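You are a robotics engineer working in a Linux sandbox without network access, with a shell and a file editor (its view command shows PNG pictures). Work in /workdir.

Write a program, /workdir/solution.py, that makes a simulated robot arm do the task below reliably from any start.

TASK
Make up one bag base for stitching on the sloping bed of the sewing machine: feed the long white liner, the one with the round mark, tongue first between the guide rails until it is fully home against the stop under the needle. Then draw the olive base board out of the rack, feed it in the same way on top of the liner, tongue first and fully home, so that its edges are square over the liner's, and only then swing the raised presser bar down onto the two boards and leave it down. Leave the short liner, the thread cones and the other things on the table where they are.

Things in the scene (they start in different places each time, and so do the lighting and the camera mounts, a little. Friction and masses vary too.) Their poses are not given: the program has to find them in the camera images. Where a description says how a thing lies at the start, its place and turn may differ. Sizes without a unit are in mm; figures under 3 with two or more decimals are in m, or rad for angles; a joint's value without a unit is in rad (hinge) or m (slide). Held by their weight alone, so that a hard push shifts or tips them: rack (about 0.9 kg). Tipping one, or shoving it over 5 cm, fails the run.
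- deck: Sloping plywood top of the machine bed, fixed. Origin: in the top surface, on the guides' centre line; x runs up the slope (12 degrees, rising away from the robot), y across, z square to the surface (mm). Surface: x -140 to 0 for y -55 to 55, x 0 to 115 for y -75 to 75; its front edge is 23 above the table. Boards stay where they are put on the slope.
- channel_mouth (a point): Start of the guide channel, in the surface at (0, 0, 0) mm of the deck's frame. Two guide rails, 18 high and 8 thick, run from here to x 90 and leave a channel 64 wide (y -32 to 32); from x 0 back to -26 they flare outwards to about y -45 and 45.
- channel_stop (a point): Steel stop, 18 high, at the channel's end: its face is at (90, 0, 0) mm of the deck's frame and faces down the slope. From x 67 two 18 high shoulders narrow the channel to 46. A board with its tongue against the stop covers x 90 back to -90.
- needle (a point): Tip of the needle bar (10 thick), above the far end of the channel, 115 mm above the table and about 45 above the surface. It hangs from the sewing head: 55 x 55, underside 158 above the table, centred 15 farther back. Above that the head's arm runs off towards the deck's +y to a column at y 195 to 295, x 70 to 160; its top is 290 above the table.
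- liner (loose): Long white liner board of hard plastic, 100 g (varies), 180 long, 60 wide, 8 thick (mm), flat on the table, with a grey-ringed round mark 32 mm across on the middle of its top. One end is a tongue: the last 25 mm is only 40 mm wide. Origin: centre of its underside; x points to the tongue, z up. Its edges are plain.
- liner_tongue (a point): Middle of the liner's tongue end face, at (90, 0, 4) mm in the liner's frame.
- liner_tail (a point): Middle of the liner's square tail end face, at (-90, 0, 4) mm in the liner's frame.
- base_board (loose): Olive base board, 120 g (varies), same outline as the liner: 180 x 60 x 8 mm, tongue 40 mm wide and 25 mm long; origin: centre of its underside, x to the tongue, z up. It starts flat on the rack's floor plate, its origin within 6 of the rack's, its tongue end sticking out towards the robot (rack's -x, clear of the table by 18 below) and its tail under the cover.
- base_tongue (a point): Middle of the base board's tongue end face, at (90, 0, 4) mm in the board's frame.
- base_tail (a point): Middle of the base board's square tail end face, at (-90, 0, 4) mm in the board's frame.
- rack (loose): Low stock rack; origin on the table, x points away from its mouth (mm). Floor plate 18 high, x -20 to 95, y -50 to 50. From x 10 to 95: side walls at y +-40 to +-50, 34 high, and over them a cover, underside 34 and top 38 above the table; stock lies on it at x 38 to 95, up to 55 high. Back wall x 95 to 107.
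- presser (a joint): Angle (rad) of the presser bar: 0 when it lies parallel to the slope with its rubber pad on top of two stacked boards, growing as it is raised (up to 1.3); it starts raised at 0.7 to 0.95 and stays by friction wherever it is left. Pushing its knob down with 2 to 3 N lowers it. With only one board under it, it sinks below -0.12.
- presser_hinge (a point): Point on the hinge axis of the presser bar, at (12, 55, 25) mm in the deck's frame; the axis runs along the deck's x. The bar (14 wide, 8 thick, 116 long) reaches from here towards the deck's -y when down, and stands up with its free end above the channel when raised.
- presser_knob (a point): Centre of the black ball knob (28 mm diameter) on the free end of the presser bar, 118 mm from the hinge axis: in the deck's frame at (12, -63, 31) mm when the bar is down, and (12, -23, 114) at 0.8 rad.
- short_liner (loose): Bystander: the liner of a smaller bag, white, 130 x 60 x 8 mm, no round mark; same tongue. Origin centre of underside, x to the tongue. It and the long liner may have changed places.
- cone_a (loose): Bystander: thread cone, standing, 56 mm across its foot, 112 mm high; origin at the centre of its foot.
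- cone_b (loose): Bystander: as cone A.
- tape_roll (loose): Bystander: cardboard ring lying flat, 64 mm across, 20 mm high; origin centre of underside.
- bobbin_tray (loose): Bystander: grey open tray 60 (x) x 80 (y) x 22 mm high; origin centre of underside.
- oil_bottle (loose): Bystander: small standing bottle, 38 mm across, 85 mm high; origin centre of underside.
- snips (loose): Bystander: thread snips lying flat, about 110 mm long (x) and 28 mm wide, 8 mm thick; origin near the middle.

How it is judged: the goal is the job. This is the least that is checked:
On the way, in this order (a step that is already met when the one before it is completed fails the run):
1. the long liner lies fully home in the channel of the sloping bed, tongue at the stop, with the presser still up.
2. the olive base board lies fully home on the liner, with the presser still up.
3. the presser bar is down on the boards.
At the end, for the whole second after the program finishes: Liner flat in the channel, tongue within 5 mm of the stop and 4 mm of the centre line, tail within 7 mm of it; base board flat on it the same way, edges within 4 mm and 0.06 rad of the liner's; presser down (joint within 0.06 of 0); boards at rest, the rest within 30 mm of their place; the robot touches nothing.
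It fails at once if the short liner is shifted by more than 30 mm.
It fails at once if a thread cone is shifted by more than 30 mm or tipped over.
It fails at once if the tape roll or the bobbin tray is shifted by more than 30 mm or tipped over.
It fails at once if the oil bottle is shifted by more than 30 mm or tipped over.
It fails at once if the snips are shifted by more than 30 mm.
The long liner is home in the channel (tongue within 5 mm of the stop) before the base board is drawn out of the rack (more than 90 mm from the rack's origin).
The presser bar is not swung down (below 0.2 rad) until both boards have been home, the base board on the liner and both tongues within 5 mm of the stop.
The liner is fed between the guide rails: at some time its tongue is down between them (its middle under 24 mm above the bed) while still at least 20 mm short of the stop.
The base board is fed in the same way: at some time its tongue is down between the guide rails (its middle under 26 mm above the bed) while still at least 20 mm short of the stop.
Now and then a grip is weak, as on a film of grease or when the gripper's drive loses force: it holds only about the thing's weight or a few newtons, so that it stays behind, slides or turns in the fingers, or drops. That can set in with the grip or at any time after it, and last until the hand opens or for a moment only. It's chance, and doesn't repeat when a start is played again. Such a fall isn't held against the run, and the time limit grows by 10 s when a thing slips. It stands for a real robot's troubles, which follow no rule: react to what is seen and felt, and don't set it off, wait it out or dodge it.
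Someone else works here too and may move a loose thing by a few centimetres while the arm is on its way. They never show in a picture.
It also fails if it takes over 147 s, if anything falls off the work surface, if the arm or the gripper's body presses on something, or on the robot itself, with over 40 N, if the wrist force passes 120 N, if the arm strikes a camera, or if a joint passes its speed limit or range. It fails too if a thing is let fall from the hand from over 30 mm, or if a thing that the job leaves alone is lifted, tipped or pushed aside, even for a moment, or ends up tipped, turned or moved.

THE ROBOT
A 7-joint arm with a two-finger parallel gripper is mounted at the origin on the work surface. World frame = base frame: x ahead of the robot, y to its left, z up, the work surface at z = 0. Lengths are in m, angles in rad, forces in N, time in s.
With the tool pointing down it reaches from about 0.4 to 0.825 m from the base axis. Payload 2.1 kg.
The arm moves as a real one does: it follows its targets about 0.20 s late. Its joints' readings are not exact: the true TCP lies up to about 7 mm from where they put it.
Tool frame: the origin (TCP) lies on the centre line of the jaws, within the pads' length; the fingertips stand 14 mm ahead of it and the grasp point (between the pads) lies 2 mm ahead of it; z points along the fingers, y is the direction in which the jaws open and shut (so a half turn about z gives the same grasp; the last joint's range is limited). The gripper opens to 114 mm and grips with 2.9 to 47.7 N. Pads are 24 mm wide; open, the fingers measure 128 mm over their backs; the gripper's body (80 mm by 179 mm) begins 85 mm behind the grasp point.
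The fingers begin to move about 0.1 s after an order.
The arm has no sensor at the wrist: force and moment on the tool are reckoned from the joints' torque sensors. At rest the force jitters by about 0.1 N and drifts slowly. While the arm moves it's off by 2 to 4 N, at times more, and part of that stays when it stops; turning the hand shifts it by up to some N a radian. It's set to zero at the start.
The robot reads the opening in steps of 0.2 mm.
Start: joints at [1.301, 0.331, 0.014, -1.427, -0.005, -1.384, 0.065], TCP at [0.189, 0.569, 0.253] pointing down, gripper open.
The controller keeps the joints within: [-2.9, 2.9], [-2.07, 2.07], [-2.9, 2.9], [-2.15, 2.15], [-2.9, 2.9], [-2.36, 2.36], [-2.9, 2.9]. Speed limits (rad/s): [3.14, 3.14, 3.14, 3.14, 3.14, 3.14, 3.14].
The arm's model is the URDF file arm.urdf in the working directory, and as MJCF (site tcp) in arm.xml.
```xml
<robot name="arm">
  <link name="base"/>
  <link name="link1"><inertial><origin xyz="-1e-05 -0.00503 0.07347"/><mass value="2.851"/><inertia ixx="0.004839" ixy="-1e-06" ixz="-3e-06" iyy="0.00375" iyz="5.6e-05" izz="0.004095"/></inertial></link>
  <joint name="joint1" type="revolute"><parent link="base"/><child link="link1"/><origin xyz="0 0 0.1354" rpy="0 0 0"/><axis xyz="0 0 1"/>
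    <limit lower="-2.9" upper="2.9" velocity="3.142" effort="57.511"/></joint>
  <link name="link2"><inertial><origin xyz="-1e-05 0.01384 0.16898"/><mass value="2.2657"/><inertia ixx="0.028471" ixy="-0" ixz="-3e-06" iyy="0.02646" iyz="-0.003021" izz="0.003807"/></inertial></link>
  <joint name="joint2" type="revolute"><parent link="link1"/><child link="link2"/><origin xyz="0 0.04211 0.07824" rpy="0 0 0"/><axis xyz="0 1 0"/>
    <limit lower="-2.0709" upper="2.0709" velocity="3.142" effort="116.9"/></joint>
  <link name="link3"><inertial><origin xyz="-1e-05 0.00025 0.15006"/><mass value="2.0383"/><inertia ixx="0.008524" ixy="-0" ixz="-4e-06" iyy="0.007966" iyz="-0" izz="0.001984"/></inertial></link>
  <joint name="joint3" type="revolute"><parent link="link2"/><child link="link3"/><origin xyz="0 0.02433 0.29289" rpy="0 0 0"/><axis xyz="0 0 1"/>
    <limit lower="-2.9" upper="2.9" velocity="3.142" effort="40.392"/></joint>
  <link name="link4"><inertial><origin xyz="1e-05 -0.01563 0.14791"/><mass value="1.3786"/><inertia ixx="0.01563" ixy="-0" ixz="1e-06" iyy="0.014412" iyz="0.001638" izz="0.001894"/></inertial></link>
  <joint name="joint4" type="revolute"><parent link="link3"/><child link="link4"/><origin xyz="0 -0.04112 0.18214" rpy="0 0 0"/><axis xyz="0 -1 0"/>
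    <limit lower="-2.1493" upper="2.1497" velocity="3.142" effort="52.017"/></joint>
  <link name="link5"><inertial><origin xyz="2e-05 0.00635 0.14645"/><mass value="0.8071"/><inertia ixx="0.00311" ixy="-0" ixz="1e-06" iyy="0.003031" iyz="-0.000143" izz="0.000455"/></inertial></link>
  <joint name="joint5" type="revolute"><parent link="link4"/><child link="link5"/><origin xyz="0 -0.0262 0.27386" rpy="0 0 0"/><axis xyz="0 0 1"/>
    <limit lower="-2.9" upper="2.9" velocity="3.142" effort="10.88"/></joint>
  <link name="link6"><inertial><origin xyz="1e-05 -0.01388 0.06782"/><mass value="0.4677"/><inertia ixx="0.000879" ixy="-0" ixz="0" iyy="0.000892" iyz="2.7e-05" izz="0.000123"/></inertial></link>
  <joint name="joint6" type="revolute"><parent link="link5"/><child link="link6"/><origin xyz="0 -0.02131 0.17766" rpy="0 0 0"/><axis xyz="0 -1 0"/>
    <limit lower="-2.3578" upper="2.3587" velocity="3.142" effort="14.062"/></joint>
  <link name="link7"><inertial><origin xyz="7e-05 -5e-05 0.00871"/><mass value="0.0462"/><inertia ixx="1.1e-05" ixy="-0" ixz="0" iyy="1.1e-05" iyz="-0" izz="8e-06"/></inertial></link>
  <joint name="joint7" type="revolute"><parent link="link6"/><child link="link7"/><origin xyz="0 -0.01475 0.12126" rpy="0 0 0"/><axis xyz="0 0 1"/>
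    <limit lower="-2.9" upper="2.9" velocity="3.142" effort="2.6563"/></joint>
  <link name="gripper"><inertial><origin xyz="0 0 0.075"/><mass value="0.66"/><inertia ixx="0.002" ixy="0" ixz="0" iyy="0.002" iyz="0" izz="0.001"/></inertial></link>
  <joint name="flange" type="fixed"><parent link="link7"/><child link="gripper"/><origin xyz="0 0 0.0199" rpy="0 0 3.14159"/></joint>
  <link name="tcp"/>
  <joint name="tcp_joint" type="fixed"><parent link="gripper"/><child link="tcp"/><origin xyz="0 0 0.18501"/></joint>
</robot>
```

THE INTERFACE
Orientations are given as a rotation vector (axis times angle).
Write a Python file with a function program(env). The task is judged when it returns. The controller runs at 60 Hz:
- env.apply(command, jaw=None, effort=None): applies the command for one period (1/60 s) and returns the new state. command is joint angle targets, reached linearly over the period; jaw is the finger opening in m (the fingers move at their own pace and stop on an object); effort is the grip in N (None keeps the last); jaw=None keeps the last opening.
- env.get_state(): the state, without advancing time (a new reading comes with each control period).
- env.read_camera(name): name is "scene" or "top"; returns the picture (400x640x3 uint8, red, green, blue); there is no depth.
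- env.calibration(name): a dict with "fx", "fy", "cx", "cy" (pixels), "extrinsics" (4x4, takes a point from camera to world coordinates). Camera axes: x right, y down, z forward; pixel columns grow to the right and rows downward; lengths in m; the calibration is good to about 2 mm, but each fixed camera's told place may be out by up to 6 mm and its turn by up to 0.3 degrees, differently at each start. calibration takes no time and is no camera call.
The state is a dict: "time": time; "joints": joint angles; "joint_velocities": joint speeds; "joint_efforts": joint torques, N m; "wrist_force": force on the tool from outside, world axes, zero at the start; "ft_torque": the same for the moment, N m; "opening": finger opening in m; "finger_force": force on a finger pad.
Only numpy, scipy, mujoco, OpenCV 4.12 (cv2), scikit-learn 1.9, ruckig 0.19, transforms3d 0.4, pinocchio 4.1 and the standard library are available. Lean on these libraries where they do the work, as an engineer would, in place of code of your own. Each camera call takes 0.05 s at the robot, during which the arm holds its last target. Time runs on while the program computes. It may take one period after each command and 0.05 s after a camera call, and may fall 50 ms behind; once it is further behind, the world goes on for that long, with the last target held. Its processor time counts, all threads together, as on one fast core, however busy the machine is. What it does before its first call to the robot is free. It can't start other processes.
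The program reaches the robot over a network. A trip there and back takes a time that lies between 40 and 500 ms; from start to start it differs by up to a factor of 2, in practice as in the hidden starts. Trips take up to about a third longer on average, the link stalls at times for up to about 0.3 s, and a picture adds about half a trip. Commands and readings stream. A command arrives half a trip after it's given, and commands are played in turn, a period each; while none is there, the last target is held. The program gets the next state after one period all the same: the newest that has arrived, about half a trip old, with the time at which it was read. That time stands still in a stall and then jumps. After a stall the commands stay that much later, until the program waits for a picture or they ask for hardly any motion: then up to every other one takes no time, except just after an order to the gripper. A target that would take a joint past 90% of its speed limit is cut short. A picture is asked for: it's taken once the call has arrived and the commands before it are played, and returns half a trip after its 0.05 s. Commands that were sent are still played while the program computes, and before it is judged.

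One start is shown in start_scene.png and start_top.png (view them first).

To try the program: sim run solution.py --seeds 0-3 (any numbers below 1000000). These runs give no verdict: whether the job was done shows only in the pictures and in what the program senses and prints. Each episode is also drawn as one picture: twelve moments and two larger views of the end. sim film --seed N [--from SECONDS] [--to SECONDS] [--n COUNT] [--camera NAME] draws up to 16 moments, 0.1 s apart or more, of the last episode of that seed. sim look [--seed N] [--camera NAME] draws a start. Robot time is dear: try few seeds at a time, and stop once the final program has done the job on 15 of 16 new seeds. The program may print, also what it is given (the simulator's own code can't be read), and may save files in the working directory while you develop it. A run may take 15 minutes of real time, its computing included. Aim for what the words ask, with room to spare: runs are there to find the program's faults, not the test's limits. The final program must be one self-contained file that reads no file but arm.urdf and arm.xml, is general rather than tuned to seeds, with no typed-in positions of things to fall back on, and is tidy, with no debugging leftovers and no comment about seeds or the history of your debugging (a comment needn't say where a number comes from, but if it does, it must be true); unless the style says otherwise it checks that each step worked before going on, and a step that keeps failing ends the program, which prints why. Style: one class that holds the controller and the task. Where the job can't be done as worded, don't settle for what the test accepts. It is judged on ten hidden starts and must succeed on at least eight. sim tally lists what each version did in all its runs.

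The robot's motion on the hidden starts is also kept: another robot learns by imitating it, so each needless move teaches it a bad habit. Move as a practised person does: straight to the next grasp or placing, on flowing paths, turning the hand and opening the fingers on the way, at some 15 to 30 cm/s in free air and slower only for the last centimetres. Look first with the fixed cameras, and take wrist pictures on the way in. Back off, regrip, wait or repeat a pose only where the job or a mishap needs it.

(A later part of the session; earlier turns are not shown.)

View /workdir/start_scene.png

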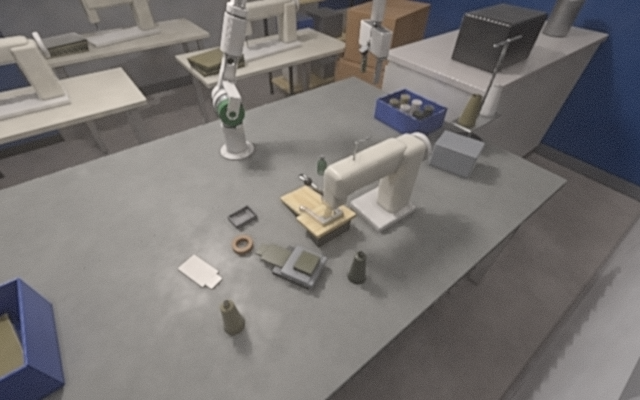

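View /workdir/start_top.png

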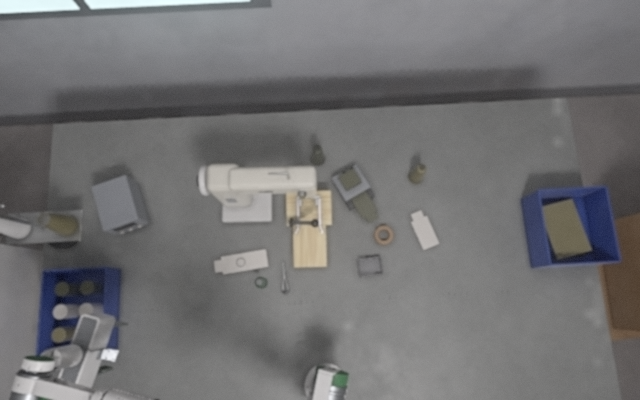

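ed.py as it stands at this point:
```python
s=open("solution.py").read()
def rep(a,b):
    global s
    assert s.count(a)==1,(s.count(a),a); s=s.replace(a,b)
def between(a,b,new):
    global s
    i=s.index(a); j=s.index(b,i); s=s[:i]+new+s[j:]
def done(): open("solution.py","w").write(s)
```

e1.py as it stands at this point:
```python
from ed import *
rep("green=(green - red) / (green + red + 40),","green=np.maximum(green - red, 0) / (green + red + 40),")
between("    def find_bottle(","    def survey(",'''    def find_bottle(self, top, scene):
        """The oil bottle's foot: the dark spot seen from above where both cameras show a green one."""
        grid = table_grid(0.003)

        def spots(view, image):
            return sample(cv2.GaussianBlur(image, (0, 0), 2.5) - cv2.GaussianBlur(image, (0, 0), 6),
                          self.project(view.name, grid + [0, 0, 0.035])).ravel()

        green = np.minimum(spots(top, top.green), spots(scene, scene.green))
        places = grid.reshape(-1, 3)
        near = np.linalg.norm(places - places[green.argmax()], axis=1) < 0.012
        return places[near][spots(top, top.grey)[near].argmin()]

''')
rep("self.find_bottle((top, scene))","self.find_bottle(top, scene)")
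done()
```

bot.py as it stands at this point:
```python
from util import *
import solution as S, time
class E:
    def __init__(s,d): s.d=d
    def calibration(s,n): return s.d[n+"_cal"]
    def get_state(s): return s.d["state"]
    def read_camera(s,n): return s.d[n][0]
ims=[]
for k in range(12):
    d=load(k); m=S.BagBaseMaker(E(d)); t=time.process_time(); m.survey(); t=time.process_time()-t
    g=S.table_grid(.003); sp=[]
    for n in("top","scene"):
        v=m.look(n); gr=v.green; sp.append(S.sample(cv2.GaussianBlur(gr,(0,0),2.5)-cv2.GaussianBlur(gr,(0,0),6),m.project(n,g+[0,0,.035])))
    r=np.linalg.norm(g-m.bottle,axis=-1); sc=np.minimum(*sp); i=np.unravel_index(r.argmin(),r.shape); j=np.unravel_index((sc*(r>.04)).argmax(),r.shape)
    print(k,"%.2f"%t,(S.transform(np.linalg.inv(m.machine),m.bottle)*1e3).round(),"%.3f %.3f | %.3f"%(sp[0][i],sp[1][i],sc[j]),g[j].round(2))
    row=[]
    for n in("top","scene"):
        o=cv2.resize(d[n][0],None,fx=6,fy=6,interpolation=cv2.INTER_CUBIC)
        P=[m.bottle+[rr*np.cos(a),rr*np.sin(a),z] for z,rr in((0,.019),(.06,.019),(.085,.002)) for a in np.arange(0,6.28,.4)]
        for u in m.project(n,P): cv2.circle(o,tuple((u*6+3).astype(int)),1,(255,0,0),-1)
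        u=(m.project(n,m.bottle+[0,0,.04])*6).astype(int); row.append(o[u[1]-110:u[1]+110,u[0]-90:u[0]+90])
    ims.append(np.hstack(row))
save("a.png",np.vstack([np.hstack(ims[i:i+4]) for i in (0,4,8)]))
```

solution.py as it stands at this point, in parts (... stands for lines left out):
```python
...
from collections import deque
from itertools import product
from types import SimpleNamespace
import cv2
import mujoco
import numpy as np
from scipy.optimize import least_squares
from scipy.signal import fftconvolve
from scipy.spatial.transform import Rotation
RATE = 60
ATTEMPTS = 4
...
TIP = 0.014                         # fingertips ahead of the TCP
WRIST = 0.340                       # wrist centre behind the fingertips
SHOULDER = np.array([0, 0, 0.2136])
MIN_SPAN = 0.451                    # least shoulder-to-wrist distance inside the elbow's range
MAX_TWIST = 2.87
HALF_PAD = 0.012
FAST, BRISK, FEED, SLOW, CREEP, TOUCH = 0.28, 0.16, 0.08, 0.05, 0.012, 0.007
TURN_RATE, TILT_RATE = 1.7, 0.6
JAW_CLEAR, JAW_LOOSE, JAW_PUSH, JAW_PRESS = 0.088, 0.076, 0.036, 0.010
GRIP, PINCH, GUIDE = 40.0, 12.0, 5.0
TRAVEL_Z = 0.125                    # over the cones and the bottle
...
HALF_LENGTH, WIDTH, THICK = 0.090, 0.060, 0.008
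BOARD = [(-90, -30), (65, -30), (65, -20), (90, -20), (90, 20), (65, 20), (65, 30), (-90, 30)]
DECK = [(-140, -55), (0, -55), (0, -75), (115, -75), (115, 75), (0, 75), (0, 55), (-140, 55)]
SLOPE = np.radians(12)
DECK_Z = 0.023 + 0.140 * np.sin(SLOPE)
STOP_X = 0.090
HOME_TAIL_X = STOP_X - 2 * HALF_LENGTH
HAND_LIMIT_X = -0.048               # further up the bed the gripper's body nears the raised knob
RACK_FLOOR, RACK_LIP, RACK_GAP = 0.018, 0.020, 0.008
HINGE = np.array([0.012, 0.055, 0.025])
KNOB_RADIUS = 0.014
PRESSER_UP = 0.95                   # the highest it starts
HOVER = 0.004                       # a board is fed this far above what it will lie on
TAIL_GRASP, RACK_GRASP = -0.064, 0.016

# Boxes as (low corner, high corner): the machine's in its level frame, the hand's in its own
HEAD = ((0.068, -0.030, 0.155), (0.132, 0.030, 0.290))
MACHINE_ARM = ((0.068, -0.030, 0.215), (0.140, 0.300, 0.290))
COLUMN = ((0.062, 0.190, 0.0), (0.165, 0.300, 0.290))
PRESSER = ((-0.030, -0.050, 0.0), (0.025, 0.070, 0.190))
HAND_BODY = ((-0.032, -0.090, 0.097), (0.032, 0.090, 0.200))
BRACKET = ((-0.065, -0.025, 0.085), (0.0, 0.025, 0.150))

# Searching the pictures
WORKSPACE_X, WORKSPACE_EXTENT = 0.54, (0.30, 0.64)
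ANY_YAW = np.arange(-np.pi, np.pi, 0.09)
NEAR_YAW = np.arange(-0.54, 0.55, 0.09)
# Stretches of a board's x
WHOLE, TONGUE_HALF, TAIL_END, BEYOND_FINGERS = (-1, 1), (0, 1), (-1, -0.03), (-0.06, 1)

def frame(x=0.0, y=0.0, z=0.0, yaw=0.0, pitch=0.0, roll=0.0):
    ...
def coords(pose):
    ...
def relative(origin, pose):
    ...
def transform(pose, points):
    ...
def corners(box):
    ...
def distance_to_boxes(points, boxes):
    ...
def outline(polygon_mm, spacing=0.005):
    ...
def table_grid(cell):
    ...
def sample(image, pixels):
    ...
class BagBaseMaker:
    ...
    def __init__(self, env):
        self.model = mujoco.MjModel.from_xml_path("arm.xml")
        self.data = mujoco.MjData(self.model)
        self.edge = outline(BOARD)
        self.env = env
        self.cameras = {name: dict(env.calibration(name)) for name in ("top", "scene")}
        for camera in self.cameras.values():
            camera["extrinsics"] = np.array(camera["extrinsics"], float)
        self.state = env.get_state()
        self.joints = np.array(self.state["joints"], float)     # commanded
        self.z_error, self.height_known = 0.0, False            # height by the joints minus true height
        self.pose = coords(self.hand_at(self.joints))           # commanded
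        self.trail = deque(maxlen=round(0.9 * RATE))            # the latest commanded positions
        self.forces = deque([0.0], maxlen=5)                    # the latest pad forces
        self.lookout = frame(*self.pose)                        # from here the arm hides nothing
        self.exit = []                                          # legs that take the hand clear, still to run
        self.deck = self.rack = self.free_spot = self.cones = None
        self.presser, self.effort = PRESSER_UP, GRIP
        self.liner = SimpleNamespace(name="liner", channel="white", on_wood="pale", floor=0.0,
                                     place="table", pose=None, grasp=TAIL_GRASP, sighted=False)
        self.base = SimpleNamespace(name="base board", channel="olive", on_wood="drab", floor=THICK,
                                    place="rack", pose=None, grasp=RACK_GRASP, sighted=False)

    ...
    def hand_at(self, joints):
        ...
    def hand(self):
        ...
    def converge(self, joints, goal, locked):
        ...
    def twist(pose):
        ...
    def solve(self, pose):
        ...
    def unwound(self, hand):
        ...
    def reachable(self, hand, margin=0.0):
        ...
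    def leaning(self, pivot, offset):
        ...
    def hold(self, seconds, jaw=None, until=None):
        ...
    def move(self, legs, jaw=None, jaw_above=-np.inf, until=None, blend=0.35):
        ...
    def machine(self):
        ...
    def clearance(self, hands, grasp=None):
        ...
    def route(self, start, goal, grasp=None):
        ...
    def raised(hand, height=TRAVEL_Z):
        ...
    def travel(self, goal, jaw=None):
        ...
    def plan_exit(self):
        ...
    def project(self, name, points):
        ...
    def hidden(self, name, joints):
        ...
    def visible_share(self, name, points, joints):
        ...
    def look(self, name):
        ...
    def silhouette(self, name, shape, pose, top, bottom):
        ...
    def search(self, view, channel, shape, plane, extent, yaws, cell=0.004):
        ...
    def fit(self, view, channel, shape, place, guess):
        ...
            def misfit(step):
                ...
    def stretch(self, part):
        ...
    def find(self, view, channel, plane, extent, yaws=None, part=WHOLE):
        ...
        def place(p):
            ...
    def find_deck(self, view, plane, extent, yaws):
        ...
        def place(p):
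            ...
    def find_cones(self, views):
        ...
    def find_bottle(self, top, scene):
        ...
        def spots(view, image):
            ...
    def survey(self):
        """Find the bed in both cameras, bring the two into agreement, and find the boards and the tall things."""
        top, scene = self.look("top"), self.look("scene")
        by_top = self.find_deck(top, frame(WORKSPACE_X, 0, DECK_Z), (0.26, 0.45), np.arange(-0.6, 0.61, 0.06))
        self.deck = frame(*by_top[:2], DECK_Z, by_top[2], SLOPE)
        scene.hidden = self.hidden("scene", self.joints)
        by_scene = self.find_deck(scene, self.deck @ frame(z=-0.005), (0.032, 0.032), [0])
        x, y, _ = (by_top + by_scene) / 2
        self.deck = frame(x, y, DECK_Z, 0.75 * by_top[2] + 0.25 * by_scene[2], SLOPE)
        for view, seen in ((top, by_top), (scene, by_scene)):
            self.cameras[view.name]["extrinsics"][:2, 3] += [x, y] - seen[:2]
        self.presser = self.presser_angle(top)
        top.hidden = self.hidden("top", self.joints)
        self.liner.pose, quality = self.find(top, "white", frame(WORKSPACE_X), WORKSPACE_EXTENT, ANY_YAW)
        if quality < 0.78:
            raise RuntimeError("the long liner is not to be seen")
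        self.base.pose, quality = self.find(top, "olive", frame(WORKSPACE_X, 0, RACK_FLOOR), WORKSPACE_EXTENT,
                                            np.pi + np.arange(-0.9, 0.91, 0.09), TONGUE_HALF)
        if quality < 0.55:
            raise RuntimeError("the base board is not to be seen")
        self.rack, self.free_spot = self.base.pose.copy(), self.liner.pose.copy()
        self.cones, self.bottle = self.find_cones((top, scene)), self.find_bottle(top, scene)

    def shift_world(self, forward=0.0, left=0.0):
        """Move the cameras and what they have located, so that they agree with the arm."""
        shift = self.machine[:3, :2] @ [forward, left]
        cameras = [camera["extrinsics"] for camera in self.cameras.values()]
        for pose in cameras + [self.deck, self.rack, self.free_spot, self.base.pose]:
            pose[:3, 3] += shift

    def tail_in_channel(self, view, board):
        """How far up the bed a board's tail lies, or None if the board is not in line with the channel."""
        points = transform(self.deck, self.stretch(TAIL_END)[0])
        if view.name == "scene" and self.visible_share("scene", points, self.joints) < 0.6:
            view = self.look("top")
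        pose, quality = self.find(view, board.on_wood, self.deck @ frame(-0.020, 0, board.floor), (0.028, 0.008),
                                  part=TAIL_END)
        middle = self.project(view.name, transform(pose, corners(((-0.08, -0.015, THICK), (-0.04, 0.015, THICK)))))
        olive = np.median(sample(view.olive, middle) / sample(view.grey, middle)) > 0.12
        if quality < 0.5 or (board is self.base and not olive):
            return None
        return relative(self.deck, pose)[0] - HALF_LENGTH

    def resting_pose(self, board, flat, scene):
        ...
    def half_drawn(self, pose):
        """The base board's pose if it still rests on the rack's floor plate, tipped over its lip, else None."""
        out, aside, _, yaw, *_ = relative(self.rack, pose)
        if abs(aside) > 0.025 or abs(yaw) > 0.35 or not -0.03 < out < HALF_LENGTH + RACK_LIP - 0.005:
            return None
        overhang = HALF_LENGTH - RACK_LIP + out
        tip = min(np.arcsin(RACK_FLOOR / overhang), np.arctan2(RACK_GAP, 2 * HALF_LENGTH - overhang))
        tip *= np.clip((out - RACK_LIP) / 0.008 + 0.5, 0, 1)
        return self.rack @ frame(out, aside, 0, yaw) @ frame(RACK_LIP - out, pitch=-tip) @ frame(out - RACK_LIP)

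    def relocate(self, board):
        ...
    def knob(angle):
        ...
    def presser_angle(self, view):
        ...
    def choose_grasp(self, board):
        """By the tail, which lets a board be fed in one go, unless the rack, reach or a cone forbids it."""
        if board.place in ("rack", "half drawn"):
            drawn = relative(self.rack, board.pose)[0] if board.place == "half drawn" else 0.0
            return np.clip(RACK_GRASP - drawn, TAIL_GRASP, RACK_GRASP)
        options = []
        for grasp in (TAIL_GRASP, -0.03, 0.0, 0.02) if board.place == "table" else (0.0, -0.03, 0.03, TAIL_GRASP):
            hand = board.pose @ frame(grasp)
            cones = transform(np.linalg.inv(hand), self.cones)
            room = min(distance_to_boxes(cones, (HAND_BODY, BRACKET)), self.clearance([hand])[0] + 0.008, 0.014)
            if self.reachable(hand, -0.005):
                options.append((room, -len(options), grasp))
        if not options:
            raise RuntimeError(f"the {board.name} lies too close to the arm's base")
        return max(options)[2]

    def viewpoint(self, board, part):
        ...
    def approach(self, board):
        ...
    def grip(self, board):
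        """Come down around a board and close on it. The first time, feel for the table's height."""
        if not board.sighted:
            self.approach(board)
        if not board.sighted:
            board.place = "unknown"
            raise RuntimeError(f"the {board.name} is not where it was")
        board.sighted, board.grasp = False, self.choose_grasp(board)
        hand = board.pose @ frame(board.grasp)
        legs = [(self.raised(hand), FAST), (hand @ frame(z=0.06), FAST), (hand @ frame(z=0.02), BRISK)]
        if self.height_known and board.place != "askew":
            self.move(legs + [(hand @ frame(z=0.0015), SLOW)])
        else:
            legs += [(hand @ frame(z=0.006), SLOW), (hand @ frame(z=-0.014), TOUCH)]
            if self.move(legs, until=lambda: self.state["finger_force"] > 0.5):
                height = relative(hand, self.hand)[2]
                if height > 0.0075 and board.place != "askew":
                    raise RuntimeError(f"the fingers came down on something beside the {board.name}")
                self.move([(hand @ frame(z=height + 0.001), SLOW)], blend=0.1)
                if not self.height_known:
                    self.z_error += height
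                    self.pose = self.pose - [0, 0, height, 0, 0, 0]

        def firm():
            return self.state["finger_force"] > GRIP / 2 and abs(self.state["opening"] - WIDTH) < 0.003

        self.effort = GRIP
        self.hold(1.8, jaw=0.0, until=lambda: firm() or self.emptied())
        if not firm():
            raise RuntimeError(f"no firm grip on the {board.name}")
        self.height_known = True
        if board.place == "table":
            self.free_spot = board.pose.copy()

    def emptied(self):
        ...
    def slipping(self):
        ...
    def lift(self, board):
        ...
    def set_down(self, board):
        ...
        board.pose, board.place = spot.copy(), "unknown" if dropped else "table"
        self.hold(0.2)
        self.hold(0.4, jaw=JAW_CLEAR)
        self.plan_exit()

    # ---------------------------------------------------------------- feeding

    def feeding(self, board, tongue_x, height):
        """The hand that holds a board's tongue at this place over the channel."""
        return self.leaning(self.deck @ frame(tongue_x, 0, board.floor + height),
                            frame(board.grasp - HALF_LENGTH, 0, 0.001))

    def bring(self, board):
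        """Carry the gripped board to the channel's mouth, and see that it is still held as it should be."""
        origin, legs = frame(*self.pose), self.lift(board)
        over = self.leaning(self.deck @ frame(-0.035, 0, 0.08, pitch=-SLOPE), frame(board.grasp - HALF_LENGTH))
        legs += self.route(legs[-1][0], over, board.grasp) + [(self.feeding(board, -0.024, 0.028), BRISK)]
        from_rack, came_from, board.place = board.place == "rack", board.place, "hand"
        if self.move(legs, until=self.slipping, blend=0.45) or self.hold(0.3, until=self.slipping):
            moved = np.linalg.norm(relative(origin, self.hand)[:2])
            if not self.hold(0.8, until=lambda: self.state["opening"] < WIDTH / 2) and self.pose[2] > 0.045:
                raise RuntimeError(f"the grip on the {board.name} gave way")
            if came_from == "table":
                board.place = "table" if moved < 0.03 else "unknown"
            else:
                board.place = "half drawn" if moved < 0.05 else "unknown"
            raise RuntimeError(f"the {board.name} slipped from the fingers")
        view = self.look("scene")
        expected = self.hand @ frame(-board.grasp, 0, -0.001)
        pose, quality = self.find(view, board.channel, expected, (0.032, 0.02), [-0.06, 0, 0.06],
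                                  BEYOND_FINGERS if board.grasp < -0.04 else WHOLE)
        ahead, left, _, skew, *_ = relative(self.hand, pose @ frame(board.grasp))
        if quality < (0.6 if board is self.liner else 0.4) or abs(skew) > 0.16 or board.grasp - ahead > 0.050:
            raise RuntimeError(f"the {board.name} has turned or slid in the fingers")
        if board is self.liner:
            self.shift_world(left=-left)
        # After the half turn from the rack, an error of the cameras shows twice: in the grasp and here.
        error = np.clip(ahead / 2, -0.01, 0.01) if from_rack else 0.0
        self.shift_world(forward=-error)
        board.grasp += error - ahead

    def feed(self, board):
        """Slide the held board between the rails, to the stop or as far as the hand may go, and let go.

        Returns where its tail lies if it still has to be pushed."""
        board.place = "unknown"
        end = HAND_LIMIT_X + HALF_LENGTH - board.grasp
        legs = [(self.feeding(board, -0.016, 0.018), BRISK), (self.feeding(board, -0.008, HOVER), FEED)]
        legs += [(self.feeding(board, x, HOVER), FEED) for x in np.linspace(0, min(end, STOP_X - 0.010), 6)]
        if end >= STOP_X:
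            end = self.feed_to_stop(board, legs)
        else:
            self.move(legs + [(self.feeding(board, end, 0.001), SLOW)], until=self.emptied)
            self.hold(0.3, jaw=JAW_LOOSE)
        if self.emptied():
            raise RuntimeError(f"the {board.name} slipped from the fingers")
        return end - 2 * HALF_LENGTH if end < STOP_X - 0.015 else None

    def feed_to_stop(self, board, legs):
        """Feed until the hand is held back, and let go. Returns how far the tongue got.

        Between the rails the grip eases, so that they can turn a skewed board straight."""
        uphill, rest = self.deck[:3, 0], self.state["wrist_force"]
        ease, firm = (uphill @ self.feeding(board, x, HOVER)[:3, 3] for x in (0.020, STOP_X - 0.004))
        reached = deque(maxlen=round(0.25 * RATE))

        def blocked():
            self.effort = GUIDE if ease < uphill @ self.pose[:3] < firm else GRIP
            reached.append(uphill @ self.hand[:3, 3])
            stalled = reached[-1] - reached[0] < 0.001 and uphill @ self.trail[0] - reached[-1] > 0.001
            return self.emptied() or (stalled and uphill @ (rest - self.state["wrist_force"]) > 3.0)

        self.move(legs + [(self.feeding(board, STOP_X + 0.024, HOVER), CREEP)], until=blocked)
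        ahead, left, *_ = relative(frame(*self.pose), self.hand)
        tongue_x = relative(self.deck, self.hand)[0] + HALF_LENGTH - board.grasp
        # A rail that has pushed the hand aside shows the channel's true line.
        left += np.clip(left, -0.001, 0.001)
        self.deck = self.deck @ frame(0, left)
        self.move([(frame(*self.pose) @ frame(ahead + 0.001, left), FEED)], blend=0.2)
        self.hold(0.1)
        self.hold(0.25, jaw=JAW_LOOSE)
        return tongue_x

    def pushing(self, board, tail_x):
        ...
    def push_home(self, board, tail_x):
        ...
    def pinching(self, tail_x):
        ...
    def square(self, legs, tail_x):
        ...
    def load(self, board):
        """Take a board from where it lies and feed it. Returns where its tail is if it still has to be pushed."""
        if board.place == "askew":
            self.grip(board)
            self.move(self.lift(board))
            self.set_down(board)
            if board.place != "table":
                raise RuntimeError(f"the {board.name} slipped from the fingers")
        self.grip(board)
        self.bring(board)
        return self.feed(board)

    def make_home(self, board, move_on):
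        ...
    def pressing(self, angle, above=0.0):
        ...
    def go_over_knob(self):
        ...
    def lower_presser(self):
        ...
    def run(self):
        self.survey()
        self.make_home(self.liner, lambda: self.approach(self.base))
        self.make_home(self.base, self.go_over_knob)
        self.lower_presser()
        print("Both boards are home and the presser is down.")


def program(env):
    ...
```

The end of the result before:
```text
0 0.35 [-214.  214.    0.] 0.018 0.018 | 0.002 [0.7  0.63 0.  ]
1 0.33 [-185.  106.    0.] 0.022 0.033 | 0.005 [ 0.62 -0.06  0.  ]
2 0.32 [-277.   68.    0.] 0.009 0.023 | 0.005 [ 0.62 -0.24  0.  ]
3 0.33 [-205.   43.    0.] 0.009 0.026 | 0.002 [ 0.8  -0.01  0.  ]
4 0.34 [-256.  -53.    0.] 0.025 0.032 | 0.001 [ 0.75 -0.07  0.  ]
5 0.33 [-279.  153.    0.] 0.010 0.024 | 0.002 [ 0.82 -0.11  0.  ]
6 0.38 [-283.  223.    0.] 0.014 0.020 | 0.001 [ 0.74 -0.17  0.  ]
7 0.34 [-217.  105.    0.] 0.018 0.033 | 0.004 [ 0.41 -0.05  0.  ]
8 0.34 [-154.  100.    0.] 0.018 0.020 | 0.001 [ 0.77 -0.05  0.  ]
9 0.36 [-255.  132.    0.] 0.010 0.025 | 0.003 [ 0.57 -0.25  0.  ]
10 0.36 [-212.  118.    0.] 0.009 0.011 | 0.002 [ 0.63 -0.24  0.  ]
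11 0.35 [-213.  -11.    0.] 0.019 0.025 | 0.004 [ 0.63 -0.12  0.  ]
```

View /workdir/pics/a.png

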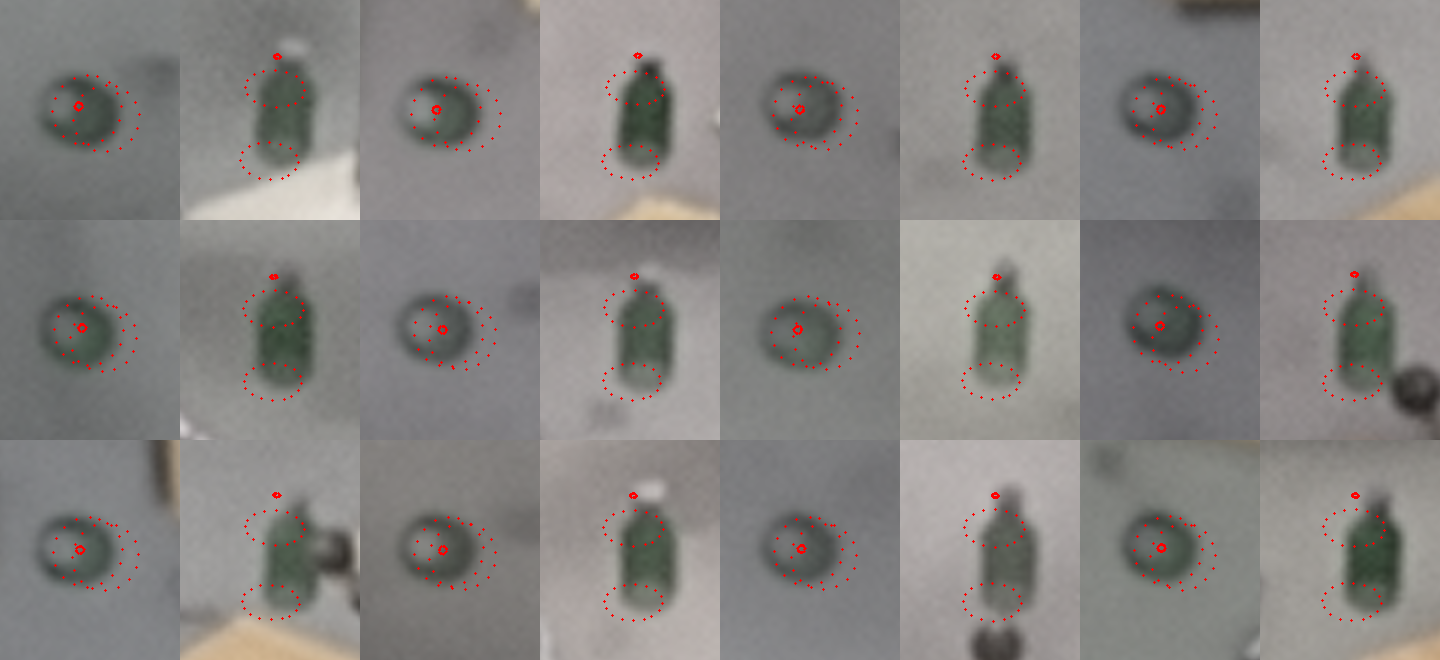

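```bash
cd /workdir && cat > e1.py <<'E'
from ed import *
between("    def find_bottle(","    def survey(",'''    def find_bottle(self, top, scene):
        """The oil bottle's foot: where both cameras show a green spot, and the top one a dark spot."""
        grid, score = table_grid(0.003), 1.0
        for view, image, z in ((top, top.green, 0.03), (scene, scene.green, 0.035), (top, -top.grey, 0.01)):
            spots = cv2.GaussianBlur(image, (0, 0), 2.5) - cv2.GaussianBlur(image, (0, 0), 6)
            score *= sample(spots, self.project(view.name, grid + [0, 0, z])).clip(0)
        return grid[np.unravel_index(score.argmax(), score.shape)]

''')
done()
E
python e1.py; python - <<'E'
s=open("/workdir/bot.py").read()
s=s.replace("sc=np.minimum(*sp)","v=m.look('top'); sc=sp[0].clip(0)*sp[1].clip(0)*S.sample(cv2.GaussianBlur(v.grey,(0,0),6)-cv2.GaussianBlur(v.grey,(0,0),2.5),m.project('top',g+[0,0,.01])).clip(0)").replace("sp[1][i],sc[j])","sp[1][i],sc[j]/sc[i])")
open("/workdir/bot.py","w").write(s)
E
python bot.py
```

View /workdir/pics/a.png

```text
0 0.34 [-216.  220.    0.] 0.019 0.022 | 0.006 [0.7  0.64 0.  ]
1 0.35 [-181.  112.    0.] 0.022 0.042 | 0.023 [ 0.62 -0.06  0.  ]
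2 0.34 [-274.   71.    0.] 0.009 0.027 | 0.066 [ 0.6  -0.23  0.  ]
3 0.35 [-202.   45.    0.] 0.009 0.030 | 0.024 [ 0.8  -0.01  0.  ]
4 0.37 [-260.  -48.    0.] 0.026 0.037 | 0.002 [ 0.75 -0.07  0.  ]
5 0.40 [-280.  158.    0.] 0.011 0.030 | 0.011 [ 0.81 -0.11  0.  ]
6 0.39 [-283.  226.    0.] 0.014 0.022 | 0.002 [ 0.75 -0.25  0.  ]
7 0.33 [-211.  109.    0.] 0.020 0.041 | 0.016 [ 0.42 -0.06  0.  ]
8 0.34 [-150.  106.    0.] 0.017 0.027 | 0.001 [ 0.78 -0.05  0.  ]
9 0.32 [-255.  138.    0.] 0.010 0.032 | 0.013 [ 0.56 -0.25  0.  ]
10 0.33 [-213.  124.    0.] 0.009 0.014 | 0.040 [ 0.61 -0.24  0.  ]
11 0.36 [-211.   -5.    0.] 0.017 0.039 | 0.005 [ 0.71 -0.14  0.  ]
```

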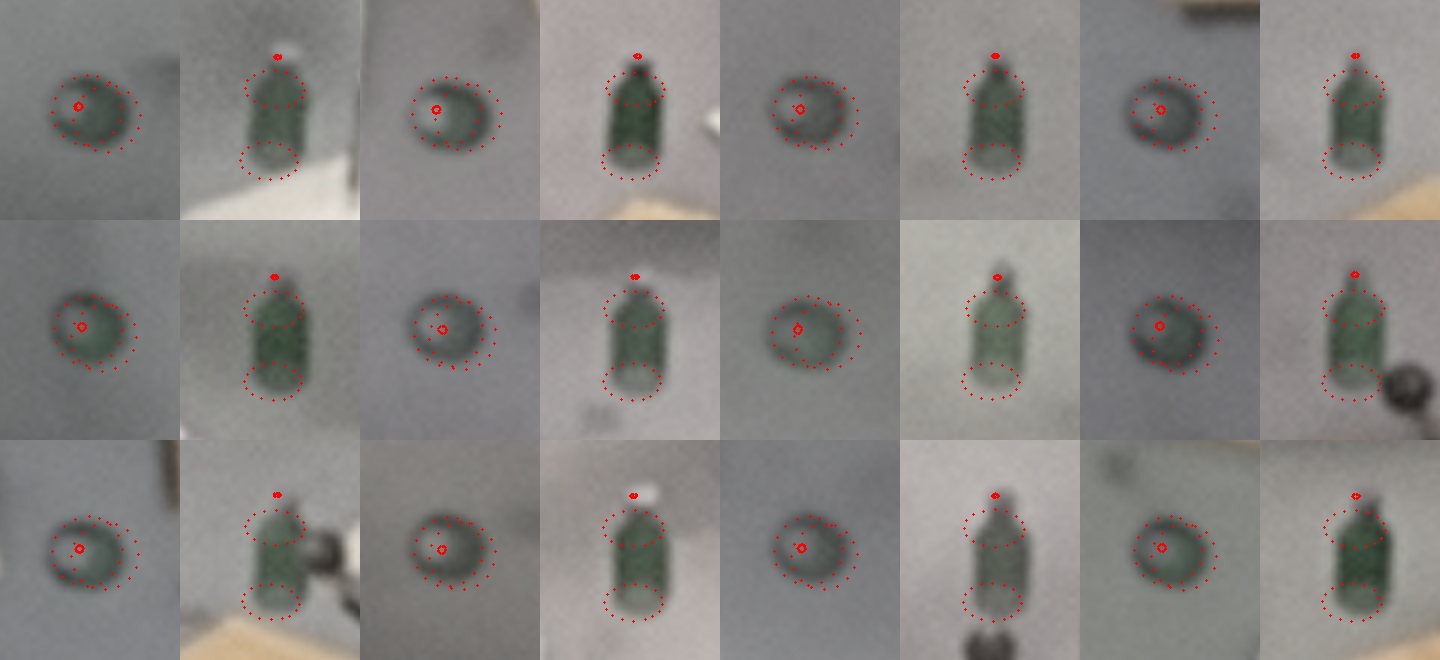

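```bash
cd /workdir && cat > e1.py <<'E'
from ed import *
rep('''TAIL_GRASP, RACK_GRASP = -0.064, 0.016
''','''TAIL_GRASP, RACK_GRASP = -0.064, 0.016
BOTTLE_RADIUS = 0.019
OVER_TRAY, OVER_BOTTLE = 0.028, 0.094   # heights for a board's tail while it overhangs the bed
''')
rep('''BRACKET = ((-0.065, -0.025, 0.085), (0.0, 0.025, 0.150))
''','''BRACKET = ((-0.065, -0.025, 0.085), (0.0, 0.025, 0.150))
OPEN_FINGERS = ((-0.012, -0.051, 0.0), (0.012, 0.051, 0.097))
''')
rep('''        self.deck = self.rack = self.free_spot = self.cones = None
''','''        self.deck = self.rack = self.free_spot = self.bottle = None
        self.obstacles = None                                   # points to keep the hand from when it grasps
''')
rep("return grid[np.unravel_index(score.argmax(), score.shape)]","return frame(*grid[np.unravel_index(score.argmax(), score.shape)])")
rep('''        self.cones, self.bottle = self.find_cones((top, scene)), self.find_bottle(top, scene)
''','''        self.bottle = self.find_bottle(top, scene)
        girth = [transform(self.bottle @ frame(yaw=yaw), [BOTTLE_RADIUS, 0, 0.04]) for yaw in ANY_YAW]
        self.obstacles = np.vstack([self.find_cones((top, scene)), girth])
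''')
rep("self.free_spot, self.base.pose]:","self.free_spot, self.bottle, self.base.pose]:")
rep('''            return None
        return relative(self.deck, pose)[0] - HALF_LENGTH''','''            return None
        board.pose = pose
        return relative(self.deck, pose)[0] - HALF_LENGTH''')
rep("unless the rack, reach or a cone forbids it","unless the rack, reach or an obstacle forbids it")
rep('''            cones = transform(np.linalg.inv(hand), self.cones)
            room = min(distance_to_boxes(cones, (HAND_BODY, BRACKET)), self.clearance([hand])[0] + 0.008, 0.014)
''','''            room = distance_to_boxes(transform(np.linalg.inv(hand), self.obstacles), (HAND_BODY, BRACKET, OPEN_FINGERS))
            room = min(room, self.clearance([hand])[0] + 0.008, 0.014)
''')
rep('''                if height > 0.0075 and board.place != "askew":
''','''                if height > 0.0075 and board.place != "askew":
                    self.obstacles = np.vstack([self.obstacles, self.hand[:3, 3]])
''')
between("    def feeding(","        from_rack, came_from",'''    def plan_entry(self, board):
        """How a board's tail keeps off the bottle: (swing, tail height), and the tongue's place when it is past.

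        Held near its tail, the board goes in nose down. Held further forward, that would bring the
        gripper's body onto the knob, so it goes in swung aside about the channel's mouth."""
        x, y, *_ = relative(self.machine, self.bottle)
        past = x + BOTTLE_RADIUS + 2 * HALF_LENGTH + 0.010
        overlap = WIDTH / 2 + BOTTLE_RADIUS + 0.012 - abs(y)
        dodge = 0.0, OVER_TRAY
        if past > -0.030 and board.grasp < -0.02 and overlap > -0.010:
            dodge = 0.0, OVER_BOTTLE
        elif past > -0.030 and overlap > 0:
            dodge = np.copysign(np.arctan2(overlap, -x), y), OVER_TRAY
        else:
            past = -np.inf
        return dodge, np.clip(past, -0.008, 0.026)

    def feeding(self, board, tongue_x, height, swing=0.0, tail_z=OVER_TRAY):
        """The hand that holds a board's tongue at this place over the channel, and its tail above `tail_z`."""
        tongue = self.deck @ frame(yaw=swing) @ frame(tongue_x, 0, board.floor + height)
        dip = max(0.0, SLOPE + np.arcsin((tail_z - tongue[2, 3]) / (2 * HALF_LENGTH)))
        return self.leaning(tongue @ frame(pitch=-dip), frame(board.grasp - HALF_LENGTH, 0, 0.001))

    def bring(self, board, dodge):
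        """Carry the gripped board to the channel's mouth, and see that it is still held as it should be."""
        origin, legs = frame(*self.pose), self.lift(board)
        over = self.deck @ frame(-0.035, 0, 0.08, pitch=-SLOPE) @ frame(yaw=dodge[0])
        legs += self.route(legs[-1][0], self.leaning(over, frame(board.grasp - HALF_LENGTH)), board.grasp)
        legs.append((self.feeding(board, -0.024, 0.028, *dodge), BRISK))
''')
rep("def feed(self, board):","def feed(self, board, dodge, past):")
between("        legs = [(self.feeding(board, -0.016","        if end >= STOP_X:",'''        past = min(past, end)
        legs = [(self.feeding(board, x, height, *dodge), speed)
                for x, height, speed in ((-0.016, 0.018, BRISK), (-0.008, HOVER, FEED), (past, HOVER, FEED))]
        legs.append((self.feeding(board, past, HOVER), SLOW))
        legs += [(self.feeding(board, x, HOVER), FEED) for x in np.linspace(past, min(end, STOP_X - 0.010), 7)]
''')
rep("for x in (0.020, STOP_X - 0.004))","for x in (0.020, STOP_X - 0.004))")
rep("        self.deck = self.deck @ frame(0, left)\n","        self.shift_world(left=left)\n")
rep('''        self.bring(board)
        return self.feed(board)''','''        dodge, past = self.plan_entry(board)
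        self.bring(board, dodge)
        return self.feed(board, dodge, past)''')
rep('''        self.make_home(self.base, self.go_over_knob)
''','''        # The liner's tail lies where the hand let go, so its offset is the hand's error on the channel's line.
        self.shift_world(left=-0.7 * relative(self.deck, self.liner.pose)[1])
        self.make_home(self.base, self.go_over_knob)
''')
done()
E
python e1.py
sed -i 's/d=s.deck; r=super().feed_to_stop/d=s.deck.copy(); r=super().feed_to_stop/' mkdev.sh
python - <<'E'
s=open("/workdir/mkdev.sh").read()
s=s.replace("    def lower_presser(s):","""    def plan_entry(s,b):
        r=super().plan_entry(b); s.p("bottle",(relative(s.machine,s.bottle)*_K)[:2],"swing %.1f z %.0f past %.0f"%(r[0][0]*57.3,r[0][1]*1e3,r[1]*1e3)); return r
    def lower_presser(s):""")
open("/workdir/mkdev.sh","w").write(s)
E
./mkdev.sh; sim run dev.py --seeds 3,9,11
```

```text
seed 3: ran (47.61 s, 0.31 s of it while the program computed)
  peaks (forces smoothed over 0.04 s; joint_speed as a share of its limit): {'wrist_N': 19.63, 'joint_speed': 0.44}; upsets: ['liner was moved 25 mm at 5.2 s']
  printed:
     1.2 presser 0.86
     1.2 pic 1 top white [ -68.5 -453.1   88.9] 1.00
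     1.2 pic 1 top olive [  14.  -278.5  175.4] 0.98
     6.6 pic 2 scene white [22.5 12.3 -0.1] 1.00
     9.8 gripped table -64 z1.7 open 60.4
     9.8 bottle [-202.3   45.4] swing 0.0 z 94 past 7
     14.5 pic 3 scene white [-0.3  3.2  3.6] 0.87
     19.6 stop at 90.3 left -1.7
     23.1 pic 4 scene olive [-0.7  0.2 -1.5] 0.93
     23.1 pic 4 scene pale [18.1  0.3  0. ] 1.00
     23.1 tail -91.9
     25.1 gripped rack 16 z1.7 open 59.7
     25.1 bottle [-202.3   45.4] swing 4.4 z 28 past 7
     29.9 pic 5 scene olive [-1.2  0.6  1.2] 0.73
     36.0 push from -155 True -0.3
     39.6 pic 6 scene drab [22. -3.  0.] 1.00
     39.6 tail -88.0
     44.0 presser -0.00
     44.0 pressed 8.1 N at [ 0.3 -1.5 -3.4]
    Both boards are home and the presser is down.
    FINAL t=44.0 tail x -92.2 y 0.9 q 0.89 presser -0.00
    runs/r2260517.pkl deck [561.1 193.7   2. ] qmax [214. 277.]
seed 9: ran (45.14 s, 0.31 s of it while the program computed)
  peaks (forces smoothed over 0.04 s; joint_speed as a share of its limit): {'wrist_N': 21.0, 'joint_speed': 0.49}; upsets: ['liner was moved 22 mm at 3.6 s']
  printed:
     1.4 presser 0.86
     1.4 pic 1 top white [ -7.3 306.   85.6] 1.00
     1.4 pic 1 top olive [  -2.7 -279.9  160.1] 0.98
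     4.1 pic 2 top white [-12.5  18.1  -0.2] 1.00
     8.0 gripped table -64 z1.4 open 59.7
     8.0 bottle [-254.6  137.8] swing 0.0 z 28 past -8
     11.3 pic 3 scene white [-8.3 10.7 -1.3] 0.91
     15.5 stop at 89.9 left 2.6
     19.5 pic 4 scene olive [-3.1 -0.3  0.9] 0.98
     19.5 pic 4 scene pale [21.2 -3.7 -0. ] 1.00
     19.5 tail -88.8
     21.6 gripped rack 16 z1.4 open 59.5
     21.6 bottle [-254.6  137.8] swing 0.0 z 28 past -8
     26.6 pic 5 scene olive [ 4.   1.5 -0.9] 0.83
     33.1 push from -152 True 1.4
     36.8 pic 6 scene drab [23.5 -4.  -0. ] 0.78
     36.8 tail -86.5
     41.4 presser -0.02
     41.4 pressed 9.0 N at [-0.6 -1.1 -3.1]
    Both boards are home and the presser is down.
    FINAL t=41.4 tail x -90.0 y -3.8 q 0.78 presser 0.06
    runs/r2260502.pkl deck [607.2  80.4   6.2] qmax [213. 287.]
seed 11: ran (47.03 s, 0.28 s of it while the program computed)
  peaks (forces smoothed over 0.04 s; joint_speed as a share of its limit): {'wrist_N': 20.5, 'joint_speed': 0.55}
  printed:
     1.0 presser 0.74
     1.0 pic 1 top white [  23.3 -393.3 -115.6] 1.00
     1.0 pic 1 top olive [ 81.2 -85.9 165.1] 0.86
     5.9 pic 2 scene white [-4.1  1.5 -0. ] 0.98
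     8.9 gripped table -64 z1.7 open 59.7
     8.9 bottle [-211.3   -5.1] swing 0.0 z 94 past -2
     13.1 pic 3 scene white [-1.3 -1.6  1.6] 0.94
     18.4 stop at 92.1 left -2.2
     22.2 pic 4 scene olive [-1.6 -3.4  1.6] 0.98
     22.2 pic 4 scene pale [20.9  1.8  0. ] 1.00
     22.2 tail -89.1
     24.0 gripped rack 16 z1.7 open 60.4
     24.0 bottle [-211.3   -5.1] swing -14.8 z 28 past -2
     29.1 pic 5 scene olive [-17.6   0.6  -0.4] 0.72
     35.7 push from -163 True -0.8
     39.2 pic 6 scene drab [23.9  0.7  0. ] 1.00
     39.2 tail -86.1
     43.6 presser -0.02
     43.6 pressed 7.9 N at [ 0.5 -0.9 -3.5]
    Both boards are home and the presser is down.
    FINAL t=43.6 tail x -90.7 y -0.1 q 1.00 presser -0.00
    runs/r2260543.pkl deck [567.6 177.3 -10.4] qmax [214. 287.]
seed 3 drawn, picture: /workdir/pics/film_34_3.png
seed 9 drawn, picture: /workdir/pics/film_34_9.png
seed 11 drawn, picture: /workdir/pics/film_34_11.png
3 run
```

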